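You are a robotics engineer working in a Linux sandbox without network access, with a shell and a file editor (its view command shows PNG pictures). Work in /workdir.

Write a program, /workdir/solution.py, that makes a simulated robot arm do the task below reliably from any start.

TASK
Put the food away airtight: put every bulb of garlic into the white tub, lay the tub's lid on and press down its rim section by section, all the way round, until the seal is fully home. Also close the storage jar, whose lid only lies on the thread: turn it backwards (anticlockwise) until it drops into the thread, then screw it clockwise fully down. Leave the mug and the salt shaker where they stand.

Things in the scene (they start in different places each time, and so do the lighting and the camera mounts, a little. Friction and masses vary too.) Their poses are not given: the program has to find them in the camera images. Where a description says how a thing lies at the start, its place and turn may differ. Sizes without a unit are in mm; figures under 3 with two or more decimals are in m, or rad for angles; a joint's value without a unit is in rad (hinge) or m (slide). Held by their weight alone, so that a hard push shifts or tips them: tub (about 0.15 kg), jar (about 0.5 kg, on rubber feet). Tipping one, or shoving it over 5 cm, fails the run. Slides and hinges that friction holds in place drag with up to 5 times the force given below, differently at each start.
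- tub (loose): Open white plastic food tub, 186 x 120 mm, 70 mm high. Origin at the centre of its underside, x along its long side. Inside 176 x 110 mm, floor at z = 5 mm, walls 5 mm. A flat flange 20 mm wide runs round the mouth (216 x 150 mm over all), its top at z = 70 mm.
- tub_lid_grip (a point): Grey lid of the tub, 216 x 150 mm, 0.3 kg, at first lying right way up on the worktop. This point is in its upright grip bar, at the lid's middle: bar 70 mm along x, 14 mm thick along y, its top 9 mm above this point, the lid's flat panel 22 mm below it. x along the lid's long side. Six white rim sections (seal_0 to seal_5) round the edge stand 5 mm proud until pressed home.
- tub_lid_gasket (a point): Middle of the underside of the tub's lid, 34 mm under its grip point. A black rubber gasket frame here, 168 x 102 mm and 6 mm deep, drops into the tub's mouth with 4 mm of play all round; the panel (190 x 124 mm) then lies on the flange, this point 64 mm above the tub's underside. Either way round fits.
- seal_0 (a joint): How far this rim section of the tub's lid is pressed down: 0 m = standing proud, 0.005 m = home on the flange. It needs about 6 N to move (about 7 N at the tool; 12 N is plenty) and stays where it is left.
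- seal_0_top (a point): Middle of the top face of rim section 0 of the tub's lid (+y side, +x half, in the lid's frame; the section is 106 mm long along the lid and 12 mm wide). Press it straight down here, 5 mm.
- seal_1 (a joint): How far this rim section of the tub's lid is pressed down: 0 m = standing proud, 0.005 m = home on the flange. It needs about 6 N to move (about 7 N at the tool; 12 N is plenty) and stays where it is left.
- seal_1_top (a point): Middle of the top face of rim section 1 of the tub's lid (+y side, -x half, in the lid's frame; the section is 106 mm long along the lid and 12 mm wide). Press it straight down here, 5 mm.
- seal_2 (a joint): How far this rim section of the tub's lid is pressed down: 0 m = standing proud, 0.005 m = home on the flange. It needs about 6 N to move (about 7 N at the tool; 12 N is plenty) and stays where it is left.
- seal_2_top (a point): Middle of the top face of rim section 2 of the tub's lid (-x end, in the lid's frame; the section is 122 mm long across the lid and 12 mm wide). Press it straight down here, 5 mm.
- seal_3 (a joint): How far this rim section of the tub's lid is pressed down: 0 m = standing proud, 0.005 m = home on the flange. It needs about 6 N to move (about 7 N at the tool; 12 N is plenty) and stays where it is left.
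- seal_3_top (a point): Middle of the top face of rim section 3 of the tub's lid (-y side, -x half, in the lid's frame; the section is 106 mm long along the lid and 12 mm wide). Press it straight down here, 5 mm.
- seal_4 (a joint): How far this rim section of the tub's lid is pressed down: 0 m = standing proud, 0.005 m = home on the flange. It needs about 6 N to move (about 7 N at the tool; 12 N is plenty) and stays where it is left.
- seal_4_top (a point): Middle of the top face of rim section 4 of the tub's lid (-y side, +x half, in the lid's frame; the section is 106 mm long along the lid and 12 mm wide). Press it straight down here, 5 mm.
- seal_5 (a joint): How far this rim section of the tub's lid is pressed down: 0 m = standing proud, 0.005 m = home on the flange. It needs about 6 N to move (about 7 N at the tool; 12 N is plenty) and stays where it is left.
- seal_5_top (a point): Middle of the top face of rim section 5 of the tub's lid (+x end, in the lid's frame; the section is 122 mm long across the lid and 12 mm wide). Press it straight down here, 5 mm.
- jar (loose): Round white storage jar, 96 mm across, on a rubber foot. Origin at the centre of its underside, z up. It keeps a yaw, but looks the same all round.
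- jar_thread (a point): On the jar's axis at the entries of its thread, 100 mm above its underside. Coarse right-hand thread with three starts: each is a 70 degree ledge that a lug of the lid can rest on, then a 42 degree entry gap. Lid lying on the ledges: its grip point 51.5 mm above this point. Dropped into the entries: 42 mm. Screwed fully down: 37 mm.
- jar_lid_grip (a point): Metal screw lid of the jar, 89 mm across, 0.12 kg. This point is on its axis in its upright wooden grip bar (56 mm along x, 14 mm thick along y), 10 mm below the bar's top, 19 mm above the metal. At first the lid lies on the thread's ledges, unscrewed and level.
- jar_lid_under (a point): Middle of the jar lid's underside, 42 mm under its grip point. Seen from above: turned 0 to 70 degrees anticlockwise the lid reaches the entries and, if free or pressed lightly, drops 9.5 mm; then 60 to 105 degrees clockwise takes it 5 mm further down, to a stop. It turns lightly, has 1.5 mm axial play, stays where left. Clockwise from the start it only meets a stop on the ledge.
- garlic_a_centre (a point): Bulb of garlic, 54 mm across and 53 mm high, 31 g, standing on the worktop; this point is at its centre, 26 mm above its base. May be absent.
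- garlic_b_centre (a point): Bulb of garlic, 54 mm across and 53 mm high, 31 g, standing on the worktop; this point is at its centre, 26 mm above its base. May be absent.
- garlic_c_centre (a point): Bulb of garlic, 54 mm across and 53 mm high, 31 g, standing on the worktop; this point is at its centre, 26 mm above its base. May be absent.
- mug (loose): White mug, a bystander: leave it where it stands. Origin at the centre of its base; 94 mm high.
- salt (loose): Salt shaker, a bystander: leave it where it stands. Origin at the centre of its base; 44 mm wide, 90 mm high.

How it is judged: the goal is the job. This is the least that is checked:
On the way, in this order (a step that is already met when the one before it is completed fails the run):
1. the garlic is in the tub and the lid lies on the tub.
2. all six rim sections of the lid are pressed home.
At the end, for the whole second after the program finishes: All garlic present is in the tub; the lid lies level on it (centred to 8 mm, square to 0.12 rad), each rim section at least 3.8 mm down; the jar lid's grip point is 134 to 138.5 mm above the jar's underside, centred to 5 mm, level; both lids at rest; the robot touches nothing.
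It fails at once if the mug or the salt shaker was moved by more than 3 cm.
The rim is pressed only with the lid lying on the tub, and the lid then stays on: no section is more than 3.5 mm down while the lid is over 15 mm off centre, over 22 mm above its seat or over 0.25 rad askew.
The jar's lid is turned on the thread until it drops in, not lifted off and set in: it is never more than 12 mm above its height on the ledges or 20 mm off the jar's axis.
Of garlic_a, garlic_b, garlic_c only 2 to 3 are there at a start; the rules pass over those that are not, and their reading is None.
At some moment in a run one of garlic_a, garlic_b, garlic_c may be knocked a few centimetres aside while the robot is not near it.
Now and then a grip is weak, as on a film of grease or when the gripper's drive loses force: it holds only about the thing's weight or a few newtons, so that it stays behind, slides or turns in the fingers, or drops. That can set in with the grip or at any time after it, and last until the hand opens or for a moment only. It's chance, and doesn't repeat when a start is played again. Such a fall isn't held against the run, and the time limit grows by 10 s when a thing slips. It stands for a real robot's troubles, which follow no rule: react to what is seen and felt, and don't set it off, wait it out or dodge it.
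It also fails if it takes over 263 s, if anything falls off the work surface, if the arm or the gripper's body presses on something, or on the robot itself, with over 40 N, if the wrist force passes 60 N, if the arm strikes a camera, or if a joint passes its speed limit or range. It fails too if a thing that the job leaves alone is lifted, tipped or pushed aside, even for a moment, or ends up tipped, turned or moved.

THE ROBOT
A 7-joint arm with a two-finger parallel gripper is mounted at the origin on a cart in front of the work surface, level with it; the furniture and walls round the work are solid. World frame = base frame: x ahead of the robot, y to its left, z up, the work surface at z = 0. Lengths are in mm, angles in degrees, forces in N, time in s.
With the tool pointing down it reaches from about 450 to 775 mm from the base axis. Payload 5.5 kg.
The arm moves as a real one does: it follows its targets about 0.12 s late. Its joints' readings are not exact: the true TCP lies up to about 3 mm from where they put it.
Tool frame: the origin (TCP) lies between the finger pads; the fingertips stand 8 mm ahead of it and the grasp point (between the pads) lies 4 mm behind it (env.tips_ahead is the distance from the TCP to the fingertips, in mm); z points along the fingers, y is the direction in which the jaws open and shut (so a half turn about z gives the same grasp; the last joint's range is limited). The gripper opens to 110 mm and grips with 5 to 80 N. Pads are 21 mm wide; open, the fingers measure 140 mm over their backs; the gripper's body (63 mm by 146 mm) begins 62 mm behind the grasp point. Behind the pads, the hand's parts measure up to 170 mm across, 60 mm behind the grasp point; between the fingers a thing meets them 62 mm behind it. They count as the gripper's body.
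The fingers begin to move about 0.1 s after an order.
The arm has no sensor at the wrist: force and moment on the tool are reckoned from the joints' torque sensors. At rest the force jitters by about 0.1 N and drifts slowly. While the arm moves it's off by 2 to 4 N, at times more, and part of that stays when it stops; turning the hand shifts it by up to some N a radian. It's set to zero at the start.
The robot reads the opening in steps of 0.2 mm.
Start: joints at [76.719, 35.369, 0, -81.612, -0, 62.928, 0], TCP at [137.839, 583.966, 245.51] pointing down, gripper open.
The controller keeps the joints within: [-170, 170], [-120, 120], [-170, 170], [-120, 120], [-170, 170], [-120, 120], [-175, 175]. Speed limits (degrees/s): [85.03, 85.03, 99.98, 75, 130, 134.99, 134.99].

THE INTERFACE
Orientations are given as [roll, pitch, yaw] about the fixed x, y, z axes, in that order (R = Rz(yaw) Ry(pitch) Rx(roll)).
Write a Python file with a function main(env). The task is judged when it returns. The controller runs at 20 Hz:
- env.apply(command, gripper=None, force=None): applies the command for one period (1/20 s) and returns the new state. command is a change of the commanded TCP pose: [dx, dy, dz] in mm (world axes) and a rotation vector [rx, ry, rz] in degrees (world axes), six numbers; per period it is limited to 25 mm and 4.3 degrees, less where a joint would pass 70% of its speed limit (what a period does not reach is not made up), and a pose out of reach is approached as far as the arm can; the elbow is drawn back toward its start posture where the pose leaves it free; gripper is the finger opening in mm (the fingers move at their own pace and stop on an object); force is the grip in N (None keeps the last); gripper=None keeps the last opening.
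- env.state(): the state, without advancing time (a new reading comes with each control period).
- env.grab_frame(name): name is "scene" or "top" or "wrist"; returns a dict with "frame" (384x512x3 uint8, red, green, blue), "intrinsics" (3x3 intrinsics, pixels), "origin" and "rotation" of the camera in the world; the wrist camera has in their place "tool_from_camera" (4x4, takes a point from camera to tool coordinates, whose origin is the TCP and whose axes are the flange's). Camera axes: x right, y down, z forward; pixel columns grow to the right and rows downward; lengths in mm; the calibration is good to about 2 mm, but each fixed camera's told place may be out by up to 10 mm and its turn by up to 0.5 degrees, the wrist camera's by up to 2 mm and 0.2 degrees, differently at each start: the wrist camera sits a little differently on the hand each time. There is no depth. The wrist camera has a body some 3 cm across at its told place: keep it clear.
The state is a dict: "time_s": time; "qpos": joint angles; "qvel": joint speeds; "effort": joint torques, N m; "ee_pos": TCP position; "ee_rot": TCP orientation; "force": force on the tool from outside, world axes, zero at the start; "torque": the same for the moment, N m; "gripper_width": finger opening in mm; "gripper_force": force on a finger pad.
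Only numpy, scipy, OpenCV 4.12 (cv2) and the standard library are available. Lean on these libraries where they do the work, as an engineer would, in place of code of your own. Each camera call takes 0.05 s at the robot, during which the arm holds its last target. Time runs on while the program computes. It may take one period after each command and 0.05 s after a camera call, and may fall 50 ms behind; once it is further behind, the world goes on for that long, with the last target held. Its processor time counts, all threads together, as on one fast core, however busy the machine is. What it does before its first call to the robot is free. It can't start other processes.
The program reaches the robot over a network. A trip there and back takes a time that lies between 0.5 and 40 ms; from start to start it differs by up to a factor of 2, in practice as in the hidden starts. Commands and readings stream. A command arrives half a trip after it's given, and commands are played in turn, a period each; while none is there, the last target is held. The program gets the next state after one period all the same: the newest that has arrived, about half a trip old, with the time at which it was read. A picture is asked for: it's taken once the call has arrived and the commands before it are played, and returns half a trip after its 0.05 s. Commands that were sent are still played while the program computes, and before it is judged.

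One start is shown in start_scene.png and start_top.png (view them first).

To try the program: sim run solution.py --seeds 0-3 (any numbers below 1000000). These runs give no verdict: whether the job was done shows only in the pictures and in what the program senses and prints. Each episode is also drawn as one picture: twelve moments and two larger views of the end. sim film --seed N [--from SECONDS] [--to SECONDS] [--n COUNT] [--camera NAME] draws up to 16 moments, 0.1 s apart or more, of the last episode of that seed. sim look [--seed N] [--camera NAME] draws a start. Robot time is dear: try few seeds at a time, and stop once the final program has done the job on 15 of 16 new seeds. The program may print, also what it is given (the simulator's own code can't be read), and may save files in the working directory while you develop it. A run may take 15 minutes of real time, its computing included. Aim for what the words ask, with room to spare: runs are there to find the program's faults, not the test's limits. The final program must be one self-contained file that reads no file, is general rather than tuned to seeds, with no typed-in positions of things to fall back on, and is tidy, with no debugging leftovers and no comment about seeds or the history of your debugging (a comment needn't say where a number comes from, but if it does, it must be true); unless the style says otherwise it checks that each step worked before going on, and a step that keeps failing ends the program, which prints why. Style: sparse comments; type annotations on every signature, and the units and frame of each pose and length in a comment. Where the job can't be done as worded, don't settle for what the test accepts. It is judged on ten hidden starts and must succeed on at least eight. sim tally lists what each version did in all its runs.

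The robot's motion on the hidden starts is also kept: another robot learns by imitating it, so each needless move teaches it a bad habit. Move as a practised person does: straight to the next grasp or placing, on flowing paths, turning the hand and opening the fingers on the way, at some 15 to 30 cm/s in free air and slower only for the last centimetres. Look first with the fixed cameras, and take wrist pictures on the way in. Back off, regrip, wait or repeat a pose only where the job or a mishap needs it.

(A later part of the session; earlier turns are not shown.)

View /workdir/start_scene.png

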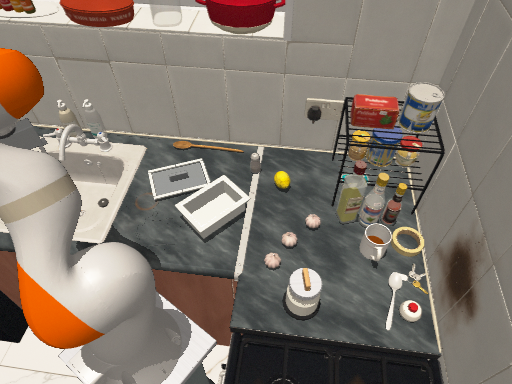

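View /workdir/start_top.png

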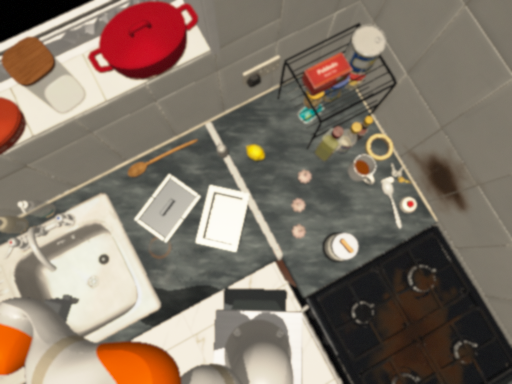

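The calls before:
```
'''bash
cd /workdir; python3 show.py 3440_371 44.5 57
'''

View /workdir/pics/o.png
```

```text
44.52 cz 141.84 [ 565.4 -370. ] z 142.41 h -131.2 [-2.7  0.6  0.7] tz -0.097 e7 -0.096 w 24.0 0.0
44.57 cz 141.59 [ 565.4 -370. ] z 142.16 h -131.2 [-2.7  1.4  0.6] tz -0.076 e7 -0.113 w 24.0 0.0
44.62 cz 141.34 [ 565.4 -370. ] z 141.91 h -131.2 [-2.5  1.6  0.7] tz -0.055 e7 -0.021 w 24.0 0.0
44.67 cz 141.09 [ 565.4 -370. ] z 141.66 h -131.2 [-2.5  2.2  0.5] tz -0.039 e7 -0.047 w 24.0 0.0
44.72 cz 140.84 [ 565.4 -370. ] z 141.41 h -131.2 [-2.2  1.7  0.7] tz -0.051 e7 -0.054 w 24.0 0.0
44.77 cz 140.59 [ 565.4 -370. ] z 141.16 h -131.2 [-2.5  1.7  0.6] tz -0.062 e7 -0.056 w 24.0 0.0
44.82 cz 140.34 [ 565.4 -370. ] z 140.92 h -131.2 [-3.   1.9  0.9] tz -0.051 e7 -0.035 w 24.0 0.0
44.87 cz 140.09 [ 565.4 -370. ] z 140.66 h -131.2 [-3.1  2.3  0.9] tz -0.072 e7 -0.100 w 24.0 0.0
44.92 cz 139.84 [ 565.4 -370. ] z 140.41 h -131.2 [-3.1  1.7  0.9] tz -0.092 e7 -0.057 w 24.0 0.0
44.97 cz 139.59 [ 565.4 -370. ] z 140.16 h -131.2 [-3.   1.7  1.2] tz -0.096 e7 -0.092 w 24.0 0.0
45.02 cz 139.34 [ 565.4 -370. ] z 139.91 h -131.2 [-3.3  1.7  1.2] tz -0.088 e7 -0.097 w 24.0 0.0
45.07 cz 139.09 [ 565.4 -370. ] z 139.67 h -131.2 [-2.9  2.   1. ] tz -0.062 e7 -0.087 w 24.0 0.0
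45.12 cz 138.84 [ 565.4 -370. ] z 139.41 h -131.2 [-3.1  2.2  0.8] tz -0.059 e7 -0.061 w 24.0 0.0
45.17 cz 138.59 [ 565.4 -370. ] z 139.16 h -131.2 [-2.7  2.   0.8] tz -0.042 e7 -0.030 w 24.0 0.0
45.22 cz 138.34 [ 565.4 -370. ] z 138.91 h -131.2 [-2.9  2.1  0.9] tz -0.053 e7 -0.074 w 24.0 0.0
45.27 cz 138.09 [ 565.4 -370. ] z 138.66 h -131.2 [-3.1  2.   0.6] tz -0.068 e7 -0.071 w 24.0 0.0
45.32 cz 137.84 [ 565.4 -370. ] z 138.41 h -131.2 [-2.9  2.   1. ] tz -0.063 e7 -0.065 w 24.0 0.0
45.37 cz 137.59 [ 565.4 -370. ] z 138.17 h -131.2 [-2.9  2.3  0.7] tz -0.036 e7 -0.057 w 24.0 0.0
45.42 cz 137.34 [ 565.4 -370. ] z 137.91 h -131.2 [-2.7  2.2  0.4] tz -0.033 e7 0.016 w 24.0 0.0
45.47 cz 137.09 [ 565.4 -370. ] z 137.66 h -131.2 [-3.   2.   0.4] tz -0.062 e7 -0.081 w 24.0 0.0
45.52 cz 136.84 [ 565.4 -370. ] z 137.42 h -131.2 [-2.7  2.   0.5] tz -0.037 e7 -0.041 w 24.0 0.0
45.57 cz 136.59 [ 565.4 -370. ] z 137.16 h -131.2 [-2.3  1.7  0.6] tz -0.041 e7 -0.063 w 24.0 0.0
45.62 cz 136.34 [ 565.4 -370. ] z 136.91 h -131.2 [-2.2  1.5  0.7] tz -0.025 e7 -0.033 w 24.0 0.0
45.67 cz 136.09 [ 565.4 -370. ] z 136.66 h -131.2 [-2.3  1.2  0.4] tz -0.048 e7 -0.046 w 24.0 0.0
45.72 cz 135.84 [ 565.4 -370. ] z 136.42 h -131.2 [-2.2  1.2  0.4] tz -0.058 e7 -0.048 w 24.0 0.0
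45.77 cz 135.59 [ 565.4 -370. ] z 136.17 h -131.2 [-1.9  1.3  0.3] tz -0.057 e7 -0.040 w 24.0 0.0
45.82 cz 135.50 [ 565.4 -370. ] z 135.91 h -131.2 [-2.   1.8  0.3] tz -0.025 e7 -0.029 w 24.0 0.0
45.87 cz 135.50 [ 565.4 -370. ] z 135.71 h -131.2 [-2.4  1.6  0.3] tz -0.026 e7 -0.036 w 24.0 0.0
45.92 cz 135.50 [ 565.4 -370. ] z 135.59 h -131.2 [-2.5  1.7  0.1] tz -0.052 e7 -0.058 w 24.0 0.0
45.97 cz 135.50 [ 565.4 -370. ] z 135.53 h -131.2 [-2.5  1.7  0.5] tz -0.045 e7 -0.019 w 24.0 0.0
46.02 cz 135.50 [ 565.4 -370. ] z 135.52 h -131.2 [-2.4  1.6  0.3] tz -0.047 e7 -0.050 w 24.0 0.0
46.07 cz 135.50 [ 565.4 -370. ] z 135.50 h -131.2 [-2.4  1.5  0.4] tz -0.047 e7 -0.024 w 24.0 0.0
46.12 cz 135.50 [ 565.4 -370. ] z 135.50 h -131.2 [-2.3  1.7  0.4] tz -0.046 e7 -0.055 w 24.0 0.0
46.17 cz 135.50 [ 565.4 -370. ] z 135.50 h -131.2 [-2.3  1.6  0.2] tz -0.045 e7 -0.024 w 24.0 0.0
46.22 cz 135.50 [ 565.4 -370. ] z 135.50 h -131.2 [-2.3  1.6  0.4] tz -0.044 e7 -0.072 w 24.0 0.0
46.27 cz 135.50 [ 565.4 -370. ] z 135.50 h -131.2 [-2.1  1.5  0.1] tz -0.037 e7 -0.057 w 17.2 0.0
46.32 cz 135.50 [ 565.4 -370. ] z 135.52 h -131.2 [-2.5  1.5  0.5] tz -0.032 e7 -0.074 w 13.8 30.0
46.37 cz 135.50 [ 565.4 -370. ] z 135.53 h -131.2 [-2.3  1.5  0.6] tz -0.040 e7 -0.042 w 13.8 30.0
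46.48 cz 135.38 [ 565.4 -370. ] z 135.52 h -131.2 [-2.4  1.7  0.7] tz -0.053 e7 -0.766 w 13.8 30.0
46.53 cz 135.25 [ 565.4 -370. ] z 135.49 h -130.9 [-2.4  1.4  0.2] tz -0.057 e7 -1.002 w 13.8 30.0
46.58 cz 135.11 [ 565.4 -370. ] z 135.44 h -130.2 [-3.8  1.6  0.7] tz -0.127 e7 -0.557 w 13.8 30.0
46.63 cz 134.99 [ 565.4 -370. ] z 135.37 h -129.4 [-3.4  1.4  2. ] tz -0.093 e7 -0.331 w 13.8 30.0
46.68 cz 134.91 [ 565.5 -370. ] z 135.30 h -128.4 [-3.6  1.4  4.2] tz -0.134 e7 -0.251 w 13.8 30.0
46.73 cz 134.89 [ 565.5 -370.1] z 135.25 h -127.4 [-3.5  1.6  5.5] tz -0.123 e7 -0.201 w 13.8 30.0
46.78 cz 134.91 [ 565.5 -370.1] z 135.22 h -126.5 [-3.   1.3  6.5] tz -0.108 e7 -0.147 w 13.8 30.0
46.83 cz 134.96 [ 565.5 -370.1] z 135.21 h -125.5 [-2.5  0.8  6.7] tz -0.099 e7 -0.136 w 13.8 30.0
46.88 cz 135.02 [ 565.5 -370.1] z 135.23 h -124.5 [-2.1  1.   6.3] tz -0.058 e7 -0.104 w 13.8 30.0
46.93 cz 135.07 [ 565.5 -370.1] z 135.26 h -123.5 [-2.   0.2  5.9] tz -0.109 e7 -0.160 w 13.8 30.0
46.98 cz 135.10 [ 565.5 -370.1] z 135.27 h -122.5 [-2.7 -0.1  5.1] tz -0.160 e7 -0.198 w 13.8 30.0
47.03 cz 135.11 [ 565.5 -370.1] z 135.28 h -121.5 [-2.5  0.2  4.3] tz -0.109 e7 -0.150 w 13.8 30.0
47.08 cz 135.10 [ 565.5 -370.1] z 135.30 h -120.5 [-2.8  0.6  4.5] tz -0.096 e7 -0.173 w 13.8 30.0
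47.13 cz 135.09 [ 565.5 -370.1] z 135.32 h -119.5 [-3.5  0.2  3.9] tz -0.148 e7 -0.194 w 13.8 30.0
47.18 cz 135.06 [ 565.5 -370.1] z 135.31 h -118.5 [-4.2  0.6  2.9] tz -0.168 e7 -0.246 w 13.8 30.0
47.23 cz 135.01 [ 565.5 -370.1] z 135.30 h -117.5 [-3.8  1.1  4.8] tz -0.108 e7 -0.141 w 13.8 30.0
47.28 cz 135.01 [ 565.5 -370.1] z 135.29 h -116.5 [-3.   0.6  5.1] tz -0.098 e7 -0.170 w 13.8 30.0
47.33 cz 135.02 [ 565.5 -370.1] z 135.28 h -115.5 [-2.8 -0.2  6.4] tz -0.156 e7 -0.191 w 13.8 30.0
47.38 cz 135.07 [ 565.5 -370.1] z 135.28 h -114.5 [-2.7 -0.2  6.1] tz -0.130 e7 -0.170 w 13.8 30.0
47.43 cz 135.11 [ 565.5 -370.1] z 135.29 h -113.5 [-2.8  0.4  6. ] tz -0.096 e7 -0.168 w 13.8 30.0
47.48 cz 135.14 [ 565.5 -370.1] z 135.31 h -112.5 [-3.2  0.5  5.3] tz -0.088 e7 -0.126 w 13.8 30.0
47.53 cz 135.16 [ 565.5 -370.1] z 135.32 h -111.5 [-3.3 -0.   4.6] tz -0.125 e7 -0.172 w 13.8 30.0
47.58 cz 135.15 [ 565.5 -370.1] z 135.34 h -110.5 [-3.3  0.7  4.4] tz -0.070 e7 -0.102 w 13.8 30.0
47.63 cz 135.14 [ 565.5 -370.1] z 135.35 h -109.5 [-3.2  0.4  3.6] tz -0.067 e7 -0.091 w 13.8 30.0
47.68 cz 135.11 [ 565.5 -370.1] z 135.34 h -108.5 [-2.8  0.5  4.4] tz -0.050 e7 -0.110 w 13.8 30.0
47.73 cz 135.10 [ 565.5 -370.1] z 135.34 h -107.5 [-3.2  0.6  4.2] tz -0.078 e7 -0.126 w 13.8 30.0
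47.78 cz 135.08 [ 565.5 -370.1] z 135.32 h -106.5 [-3.6  1.3  5. ] tz -0.028 e7 -0.059 w 13.8 30.0
47.83 cz 135.09 [ 565.5 -370.1] z 135.32 h -105.5 [-3.3  0.7  5.2] tz -0.037 e7 -0.089 w 13.8 30.0
47.88 cz 135.10 [ 565.5 -370.1] z 135.32 h -104.5 [-3.3  3.3  5.4] tz -0.056 e7 -0.090 w 13.8 30.0
47.93 cz 135.11 [ 565.4 -370. ] z 135.30 h -103.5 [-2.9  3.4  5.7] tz -0.103 e7 -0.149 w 13.8 30.0
47.98 cz 135.14 [ 565.5 -370. ] z 135.31 h -102.5 [-2.3  1.9  5. ] tz -0.158 e7 -0.225 w 13.8 30.0
48.03 cz 135.15 [ 565.5 -370. ] z 135.33 h -101.5 [-3.   1.4  5. ] tz -0.190 e7 -0.239 w 13.8 30.0
48.08 cz 135.16 [ 565.5 -370. ] z 135.34 h -100.5 [-2.9  1.3  4.5] tz -0.159 e7 -0.226 w 13.8 30.0
48.13 cz 135.15 [ 565.5 -370.1] z 135.34 h -99.5 [-2.6  1.3  3.5] tz -0.170 e7 -0.165 w 13.8 30.0
48.18 cz 135.11 [ 565.5 -370.1] z 135.35 h -98.5 [-2.2  0.1  4.6] tz -0.249 e7 -0.289 w 13.8 30.0
48.23 cz 135.11 [ 565.5 -370. ] z 135.34 h -97.5 [-2.4  0.8  4.2] tz -0.186 e7 -0.250 w 13.8 30.0
48.28 cz 135.09 [ 565.5 -370.1] z 135.33 h -96.5 [-2.5  1.   3.7] tz -0.176 e7 -0.246 w 13.8 30.0
48.33 cz 135.06 [ 565.5 -370.1] z 135.33 h -95.5 [-2.3  0.6  4.7] tz -0.202 e7 -0.226 w 13.8 30.0
48.38 cz 135.05 [ 565.5 -370.1] z 135.32 h -94.5 [-2.9  0.6  5.1] tz -0.207 e7 -0.245 w 13.8 30.0
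48.43 cz 135.06 [ 565.5 -370.1] z 135.32 h -93.5 [-2.3  0.4  5.3] tz -0.248 e7 -0.285 w 13.8 30.0
48.48 cz 135.08 [ 565.5 -370.1] z 135.31 h -92.5 [-2.9  0.2  5.9] tz -0.263 e7 -0.324 w 13.8 30.0
48.53 cz 135.11 [ 565.5 -370.1] z 135.32 h -91.5 [-3.2 -0.4  5.9] tz -0.278 e7 -0.292 w 13.8 30.0
48.58 cz 135.15 [ 565.5 -370.1] z 135.33 h -90.5 [-3.  -0.4  5.5] tz -0.286 e7 -0.325 w 13.8 30.0
48.63 cz 135.17 [ 565.5 -370.1] z 135.35 h -89.5 [-3.4 -0.2  4.2] tz -0.265 e7 -0.293 w 13.8 30.0
48.68 cz 135.15 [ 565.5 -370.1] z 135.35 h -88.5 [-2.9  0.2  3.9] tz -0.209 e7 -0.230 w 13.8 30.0
48.73 cz 135.13 [ 565.5 -370.1] z 135.36 h -87.5 [-3.1  0.4  4.2] tz -0.192 e7 -0.245 w 13.8 30.0
48.78 cz 135.11 [ 565.5 -370.1] z 135.35 h -86.5 [-3.5  1.2  4.6] tz -0.127 e7 -0.205 w 13.8 30.0
48.83 cz 135.10 [ 565.5 -370.1] z 135.34 h -85.5 [-3.7  0.7  4.6] tz -0.168 e7 -0.200 w 13.8 30.0
48.88 cz 135.10 [ 565.5 -370.1] z 135.34 h -84.5 [-3.8  1.1  5. ] tz -0.153 e7 -0.204 w 13.8 30.0
48.93 cz 135.10 [ 565.5 -370.1] z 135.34 h -83.5 [-3.   1.   4.9] tz -0.161 e7 -0.196 w 13.8 30.0
48.98 cz 135.11 [ 565.5 -370.1] z 135.34 h -82.5 [-3.6  1.6  5.2] tz -0.107 e7 -0.132 w 13.8 30.0
49.03 cz 135.12 [ 565.5 -370.1] z 135.34 h -81.5 [-3.6  1.   4.5] tz -0.126 e7 -0.164 w 13.8 30.0
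49.08 cz 135.11 [ 565.5 -370.1] z 135.35 h -80.5 [-4.   0.7  4.2] tz -0.134 e7 -0.199 w 13.8 30.0
49.13 cz 135.10 [ 565.5 -370.1] z 135.34 h -79.5 [-2.9  1.5  4. ] tz -0.086 e7 -0.122 w 13.8 30.0
49.18 cz 135.07 [ 565.5 -370.1] z 135.34 h -78.5 [-2.7  0.4  4.4] tz -0.173 e7 -0.215 w 13.8 30.0
49.23 cz 135.06 [ 565.5 -370.1] z 135.33 h -77.5 [-3.7  0.3  4.9] tz -0.171 e7 -0.188 w 13.8 30.0
49.28 cz 135.06 [ 565.5 -370.1] z 135.33 h -76.5 [-3.4  0.9  4.7] tz -0.126 e7 -0.172 w 13.8 30.0
49.33 cz 135.06 [ 565.5 -370.1] z 135.32 h -75.5 [-4.1  0.8  4.6] tz -0.127 e7 -0.150 w 13.8 30.0
49.38 cz 135.06 [ 565.5 -370.1] z 135.33 h -74.5 [-3.4 -0.7  4.3] tz -0.238 e7 -0.263 w 13.8 30.0
49.43 cz 135.04 [ 565.5 -370.1] z 135.33 h -73.5 [-2.8  0.1  4.5] tz -0.198 e7 -0.238 w 13.8 30.0
49.48 cz 135.03 [ 565.5 -370.1] z 135.32 h -72.5 [-3.4 -0.6  3.7] tz -0.240 e7 -0.303 w 13.8 30.0
49.53 cz 135.00 [ 565.5 -370.1] z 135.32 h -71.5 [-3.3  0.5  5.9] tz -0.146 e7 -0.175 w 13.8 30.0
49.58 cz 135.04 [ 565.5 -370.1] z 135.31 h -70.5 [-3.3  0.2  6.6] tz -0.157 e7 -0.220 w 13.8 30.0
49.63 cz 135.09 [ 565.5 -370.1] z 135.31 h -69.5 [-2.7  0.8  6.7] tz -0.135 e7 -0.173 w 13.8 30.0
49.68 cz 135.15 [ 565.5 -370.1] z 135.32 h -68.5 [-3.3  0.3  5.5] tz -0.131 e7 -0.171 w 13.8 30.0
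49.73 cz 135.17 [ 565.5 -370.1] z 135.35 h -67.5 [-3.2  0.2  4.2] tz -0.136 e7 -0.164 w 13.8 30.0
49.78 cz 135.16 [ 565.5 -370.1] z 135.36 h -66.5 [-3.4  0.8  3.5] tz -0.062 e7 -0.080 w 13.8 30.0
49.83 cz 135.12 [ 565.5 -370.1] z 135.37 h -65.5 [-3.   1.3  4.1] tz -0.039 e7 -0.091 w 13.8 30.0
49.88 cz 135.10 [ 565.5 -370.1] z 135.36 h -64.5 [-3.3  0.6  5.6] tz -0.097 e7 -0.140 w 13.8 30.0
49.93 cz 135.12 [ 565.5 -370.1] z 135.35 h -63.5 [-2.7  0.2  4.3] tz -0.131 e7 -0.158 w 13.8 30.0
49.98 cz 135.11 [ 565.5 -370.1] z 135.35 h -62.5 [-2.9 -0.7  5.7] tz -0.185 e7 -0.214 w 13.8 30.0
50.03 cz 135.14 [ 565.5 -370.1] z 135.35 h -61.5 [-4.2 -0.7  4.7] tz -0.136 e7 -0.215 w 13.8 30.0
50.08 cz 135.14 [ 565.5 -370.1] z 135.35 h -60.5 [-3.6 -0.5  4.7] tz -0.153 e7 -0.235 w 13.8 30.0
50.13 cz 135.13 [ 565.5 -370.1] z 135.36 h -59.5 [-3.5 -0.1  4.9] tz -0.124 e7 -0.172 w 13.8 30.0
50.18 cz 135.14 [ 565.5 -370.1] z 135.36 h -58.5 [-3.2  0.1  5. ] tz -0.095 e7 -0.149 w 13.8 30.0
50.23 cz 135.14 [ 565.5 -370.1] z 135.36 h -57.5 [-2.4 -0.2  4.9] tz -0.152 e7 -0.189 w 13.8 30.0
50.28 cz 135.15 [ 565.5 -370.1] z 135.37 h -56.5 [-3.2  0.3  4.8] tz -0.077 e7 -0.078 w 13.8 30.0
50.33 cz 135.15 [ 565.5 -370.1] z 135.36 h -55.5 [-3.3  0.4  5.3] tz -0.063 e7 -0.133 w 13.8 30.0
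50.38 cz 135.16 [ 565.5 -370.1] z 135.37 h -54.5 [-3.3  0.6  5.7] tz -0.040 e7 -0.082 w 13.8 30.0
50.43 cz 135.19 [ 565.5 -370.1] z 135.37 h -53.5 [-3.1  0.2  5.6] tz -0.072 e7 -0.075 w 13.8 30.0
50.48 cz 135.21 [ 565.5 -370.1] z 135.38 h -52.5 [-3.  -0.7  5. ] tz -0.115 e7 -0.175 w 13.8 30.0
50.53 cz 135.22 [ 565.5 -370.1] z 135.39 h -51.5 [-3.  -0.3  4.3] tz -0.091 e7 -0.131 w 13.8 30.0
50.58 cz 135.21 [ 565.5 -370.1] z 135.40 h -50.5 [-2.7 -0.6  3.6] tz -0.119 e7 -0.154 w 13.8 30.0
50.63 cz 135.17 [ 565.5 -370.1] z 135.40 h -49.5 [-2.7 -0.9  3.7] tz -0.143 e7 -0.179 w 13.8 30.0
50.68 cz 135.14 [ 565.5 -370.1] z 135.40 h -48.5 [-2.3 -0.8  3.8] tz -0.166 e7 -0.241 w 13.8 30.0
50.73 cz 135.11 [ 565.5 -370.1] z 135.38 h -47.5 [-2.4 -1.3  3.6] tz -0.189 e7 -0.241 w 13.8 30.0
50.78 cz 135.07 [ 565.5 -370.1] z 135.36 h -46.5 [-2.4  0.1  5.3] tz -0.110 e7 -0.199 w 13.8 30.0
50.83 cz 135.09 [ 565.5 -370.1] z 135.35 h -45.5 [-2.7 -0.5  4.7] tz -0.133 e7 -0.200 w 13.8 30.0
50.88 cz 135.08 [ 565.5 -370.1] z 135.35 h -44.5 [-2.9  0.1  5.6] tz -0.094 e7 -0.139 w 13.8 30.0
50.93 cz 135.11 [ 565.5 -370.1] z 135.34 h -43.5 [-2.8  0.1  5.9] tz -0.080 e7 -0.165 w 13.8 30.0
50.98 cz 135.14 [ 565.5 -370.1] z 135.35 h -42.5 [-3.3  0.3  6.2] tz -0.048 e7 -0.114 w 13.8 30.0
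51.03 cz 135.19 [ 565.5 -370.1] z 135.36 h -41.5 [-3.7 -0.2  6.2] tz -0.025 e7 -0.097 w 13.8 30.0
51.08 cz 135.23 [ 565.5 -370.1] z 135.38 h -40.5 [-3.5  0.5  5. ] tz -0.000 e7 -0.052 w 13.8 30.0
51.13 cz 135.24 [ 565.5 -370.1] z 135.40 h -39.5 [-2.7  0.3  3.9] tz -0.035 e7 -0.096 w 13.8 30.0
51.18 cz 135.21 [ 565.5 -370.1] z 135.40 h -38.5 [-3.3  0.7  3.5] tz 0.021 e7 -0.034 w 13.8 30.0
51.23 cz 135.17 [ 565.5 -370.1] z 135.40 h -37.5 [-2.8 -0.1  3.3] tz -0.040 e7 -0.069 w 13.8 30.0
51.28 cz 135.13 [ 565.5 -370.1] z 135.39 h -36.5 [-2.7  0.   3. ] tz -0.068 e7 -0.107 w 13.8 30.0
51.33 cz 135.07 [ 565.5 -370.1] z 135.37 h -35.5 [-3.1  0.2  4.1] tz -0.048 e7 -0.070 w 13.8 30.0
51.38 cz 135.05 [ 565.5 -370.1] z 135.36 h -34.5 [-1.9 -0.3  4.6] tz -0.146 e7 -0.186 w 13.8 30.0
51.43 cz 135.05 [ 565.5 -370.1] z 135.35 h -33.5 [-1.6 -1.3  6.2] tz -0.214 e7 -0.265 w 13.8 30.0
51.48 cz 135.09 [ 565.5 -370.1] z 135.34 h -32.5 [-1.8 -1.6  7.1] tz -0.243 e7 -0.246 w 13.8 30.0
51.53 cz 135.16 [ 565.5 -370.1] z 135.35 h -31.5 [-0.9 -0.5  5.8] tz -0.196 e7 -0.246 w 13.8 30.0
51.58 cz 135.19 [ 565.5 -370.1] z 135.36 h -30.5 [-1.5 -1.1  5.1] tz -0.188 e7 -0.235 w 13.8 30.0
51.63 cz 135.20 [ 565.5 -370.1] z 135.38 h -29.5 [-2.6 -1.2  5.3] tz -0.094 e7 -0.169 w 13.8 30.0
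51.68 cz 135.22 [ 565.5 -370.1] z 135.39 h -28.5 [-3.2 -1.5  4.2] tz -0.065 e7 -0.109 w 13.8 30.0
51.73 cz 135.20 [ 565.5 -370.1] z 135.40 h -27.5 [-4.1 -1.7  3.5] tz -0.012 e7 -0.056 w 13.8 30.0
51.78 cz 135.17 [ 565.5 -370.1] z 135.40 h -26.5 [-4.  -1.7  3.6] tz -0.009 e7 -0.052 w 13.8 30.0
51.83 cz 135.13 [ 565.5 -370.1] z 135.39 h -25.5 [-3.4 -0.9  3.5] tz -0.030 e7 -0.033 w 13.8 30.0
51.88 cz 135.09 [ 565.5 -370.1] z 135.37 h -24.5 [-3.   0.2  4.3] tz -0.033 e7 -0.035 w 13.8 30.0
51.93 cz 135.08 [ 565.5 -370.1] z 135.36 h -23.5 [-2.9 -0.8  5.5] tz -0.061 e7 -0.099 w 13.8 30.0
52.04 cz 135.08 [ 565.5 -370.1] z 135.35 h -21.7 [-1.8 -0.3  6.5] tz -0.111 e7 0.832 w 13.8 30.0
52.09 cz 135.08 [ 565.6 -370.1] z 135.34 h -21.5 [-1.2 -0.   6.2] tz -0.153 e7 0.702 w 13.8 30.0
52.14 cz 135.08 [ 565.6 -370.1] z 135.34 h -21.7 [-0.4 -0.1  6.4] tz -0.072 e7 0.912 w 13.8 30.0
52.19 cz 135.08 [ 565.6 -370.1] z 135.34 h -22.2 [-1.2  0.2  5.9] tz 0.144 e7 0.899 w 13.8 30.0
52.24 cz 135.08 [ 565.6 -370. ] z 135.34 h -23.0 [-1.4  0.1  6.4] tz 0.145 e7 0.174 w 13.8 30.0
52.29 cz 135.08 [ 565.6 -370. ] z 135.33 h -23.9 [-1.7 -0.1  5.3] tz 0.154 e7 -0.416 w 13.8 30.0
52.34 cz 135.08 [ 565.6 -370. ] z 135.33 h -24.5 [-2.4 -0.7  5.7] tz 0.171 e7 -0.499 w 13.8 30.0
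52.39 cz 135.08 [ 565.6 -370. ] z 135.34 h -24.9 [-1.8 -0.6  5.1] tz 0.139 e7 -0.299 w 13.8 30.0
52.44 cz 135.08 [ 565.6 -370. ] z 135.33 h -25.0 [-2.  -0.3  5.2] tz 0.156 e7 -0.087 w 13.8 30.0
52.49 cz 135.08 [ 565.6 -370. ] z 135.34 h -25.1 [-2.  -0.8  5.4] tz 0.144 e7 0.143 w 13.8 30.0
52.54 cz 135.08 [ 565.6 -370. ] z 135.33 h -25.1 [-1.9 -0.8  5.1] tz 0.126 e7 0.087 w 13.8 30.0
52.59 cz 135.08 [ 565.6 -370. ] z 135.33 h -25.2 [-2.1 -0.5  5.2] tz 0.137 e7 0.117 w 13.8 30.0
52.64 cz 135.08 [ 565.6 -370. ] z 135.33 h -25.2 [-1.9 -0.5  5.3] tz 0.142 e7 0.138 w 13.8 30.0
52.69 cz 135.09 [ 565.6 -370. ] z 135.33 h -25.2 [-1.9 -0.9  5.1] tz 0.155 e7 0.928 w 13.8 30.0
52.74 cz 135.10 [ 565.6 -370. ] z 135.32 h -25.5 [-2.4 -1.1  5. ] tz 0.169 e7 1.062 w 13.8 30.0
52.79 cz 135.11 [ 565.6 -370. ] z 135.33 h -26.1 [-2.  -0.9  4.8] tz 0.157 e7 0.632 w 13.8 30.0
52.84 cz 135.11 [ 565.6 -370. ] z 135.33 h -27.0 [-3.  -1.1  4.5] tz 0.197 e7 0.486 w 13.8 30.0
52.89 cz 135.10 [ 565.6 -370. ] z 135.34 h -27.9 [-2.5 -1.2  5.3] tz 0.155 e7 0.305 w 13.8 30.0
52.94 cz 135.12 [ 565.6 -370. ] z 135.34 h -28.9 [-3.4 -1.2  5. ] tz 0.218 e7 0.320 w 13.8 30.0
52.99 cz 135.12 [ 565.6 -370. ] z 135.34 h -29.9 [-2.8 -1.4  5. ] tz 0.174 e7 0.198 w 13.8 30.0
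53.04 cz 135.13 [ 565.6 -370. ] z 135.34 h -30.9 [-2.4 -0.8  4.3] tz 0.165 e7 0.184 w 13.8 30.0
53.09 cz 135.12 [ 565.6 -370. ] z 135.35 h -31.9 [-2.8 -0.3  4.1] tz 0.212 e7 0.263 w 13.8 30.0
53.14 cz 135.09 [ 565.5 -370. ] z 135.34 h -32.9 [-2.5  0.5  4.4] tz 0.205 e7 0.277 w 13.8 30.0
53.19 cz 135.08 [ 565.6 -370. ] z 135.34 h -33.9 [-2.1 -0.8  3.9] tz 0.146 e7 0.201 w 13.8 30.0
53.24 cz 135.06 [ 565.6 -370. ] z 135.33 h -34.9 [-2.4 -0.4  4.2] tz 0.180 e7 0.202 w 13.8 30.0
53.29 cz 135.04 [ 565.6 -370. ] z 135.32 h -35.9 [-3.1 -0.3  4.4] tz 0.224 e7 0.224 w 13.8 30.0
53.34 cz 135.03 [ 565.6 -370. ] z 135.31 h -36.9 [-3.9  1.   5.4] tz 0.312 e7 0.343 w 13.8 30.0
53.45 cz 135.03 [ 565.6 -370. ] z 135.29 h -38.6 [-2.3  0.   3.5] tz 0.152 e7 -0.830 w 13.8 30.0
53.50 cz 135.03 [ 565.6 -370. ] z 135.29 h -38.9 [-2.3  0.   3.3] tz 0.148 e7 -0.799 w 13.8 30.0
53.55 cz 135.03 [ 565.6 -370. ] z 135.29 h -38.7 [-2.5 -0.3  3.2] tz 0.076 e7 -0.982 w 13.8 30.0
53.60 cz 135.03 [ 565.5 -370.1] z 135.30 h -38.2 [-2.9 -0.5  4.3] tz 0.126 e7 -0.627 w 13.8 30.0
53.65 cz 135.03 [ 565.5 -370.1] z 135.30 h -37.3 [-3.8  0.5  4.7] tz 0.197 e7 0.173 w 13.8 30.0
53.70 cz 135.03 [ 565.5 -370.1] z 135.30 h -36.5 [-3.6 -0.9  5.7] tz 0.122 e7 0.711 w 13.8 30.0
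53.75 cz 135.03 [ 565.5 -370.1] z 135.30 h -35.8 [-3.2 -1.   6.3] tz 0.110 e7 0.783 w 13.8 30.0
53.80 cz 135.03 [ 565.5 -370.1] z 135.30 h -35.5 [-2.5 -0.2  5.9] tz 0.100 e7 0.554 w 13.8 30.0
53.85 cz 135.03 [ 565.5 -370.1] z 135.29 h -35.3 [-2.8 -0.7  5.7] tz 0.086 e7 0.310 w 13.8 30.0
53.90 cz 135.03 [ 565.5 -370.1] z 135.30 h -35.2 [-2.7 -0.6  5.9] tz 0.105 e7 0.169 w 13.8 30.0
53.95 cz 135.03 [ 565.5 -370.1] z 135.30 h -35.2 [-2.7 -0.7  5.9] tz 0.084 e7 0.136 w 13.8 30.0
54.00 cz 135.03 [ 565.5 -370.1] z 135.30 h -35.2 [-2.6 -0.8  5.8] tz 0.089 e7 0.095 w 13.8 30.0
54.05 cz 135.03 [ 565.5 -370.1] z 135.30 h -35.2 [-2.7 -0.8  6. ] tz 0.083 e7 0.084 w 13.8 30.0
54.10 cz 135.03 [ 565.5 -370.1] z 135.30 h -35.2 [-2.7 -0.7  6. ] tz 0.100 e7 0.104 w 13.8 30.0
54.15 cz 135.03 [ 565.5 -370.1] z 135.31 h -35.2 [-2.9 -0.7  6. ] tz 0.102 e7 0.122 w 13.8 30.0
54.20 cz 135.03 [ 565.5 -370. ] z 135.17 h -35.2 [-2.8 -0.4  0.7] tz 0.132 e7 0.140 w 20.8 0.0
54.25 cz 135.03 [ 565.4 -370. ] z 135.06 h -35.2 [-2.8 -0.1  0.4] tz 0.140 e7 0.170 w 32.9 0.0
54.30 cz 135.03 [ 565.4 -370. ] z 135.04 h -35.2 [-3.  -0.2  0.6] tz 0.165 e7 0.121 w 37.5 0.0
54.35 cz 135.93 [ 565.4 -370. ] z 135.05 h -35.2 [-2.8 -0.3  0.5] tz 0.160 e7 0.174 w 39.2 0.0
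54.40 cz 138.54 [ 565.4 -369.9] z 135.29 h -35.2 [-2.4 -0.5  0. ] tz 0.133 e7 0.121 w 39.7 0.0
54.45 cz 142.91 [ 565.3 -369.9] z 136.33 h -35.2 [-2.6 -0.3 -1.5] tz 0.121 e7 0.125 w 39.9 0.0
54.50 cz 149.03 [ 565.3 -369.9] z 138.68 h -35.2 [-2.8 -0.4 -2. ] tz 0.130 e7 0.129 w 39.9 0.0
54.55 cz 156.91 [ 565.3 -369.9] z 142.62 h -35.2 [-2.6 -1.2 -2.7] tz 0.092 e7 0.109 w 39.9 0.0
54.60 cz 166.53 [ 565.3 -369.9] z 148.26 h -35.2 [-2.6 -2.3 -2.6] tz 0.022 e7 -0.029 w 39.9 0.0
54.65 cz 176.46 [ 565.3 -369.9] z 155.60 h -35.2 [-3.9  0.4 -1.5] tz 0.244 e7 0.277 w 39.9 0.0
54.70 cz 184.66 [ 565.3 -369.9] z 164.30 h -35.2 [-3.4 -1.3 -0.5] tz 0.123 e7 0.126 w 39.9 0.0
54.75 cz 191.11 [ 565.4 -370. ] z 173.30 h -35.2 [-4.4 -1.1 -0. ] tz 0.189 e7 0.194 w 39.9 0.0
54.80 cz 195.81 [ 565.5 -370.1] z 181.48 h -35.2 [-3.1 -0.8  1.8] tz 0.130 e7 0.136 w 39.9 0.0
54.85 cz 198.76 [ 565.5 -370.1] z 188.25 h -35.2 [-2.7 -0.8  0.8] tz 0.116 e7 0.123 w 39.9 0.0
54.90 cz 199.86 [ 565.5 -370.1] z 193.40 h -35.2 [-1.8 -1.   0.9] tz 0.048 e7 0.048 w 39.9 0.0
54.95 cz 200.00 [ 565.5 -370.1] z 196.82 h -35.2 [-3.4 -1.2  0.9] tz 0.130 e7 0.153 w 39.9 0.0
```

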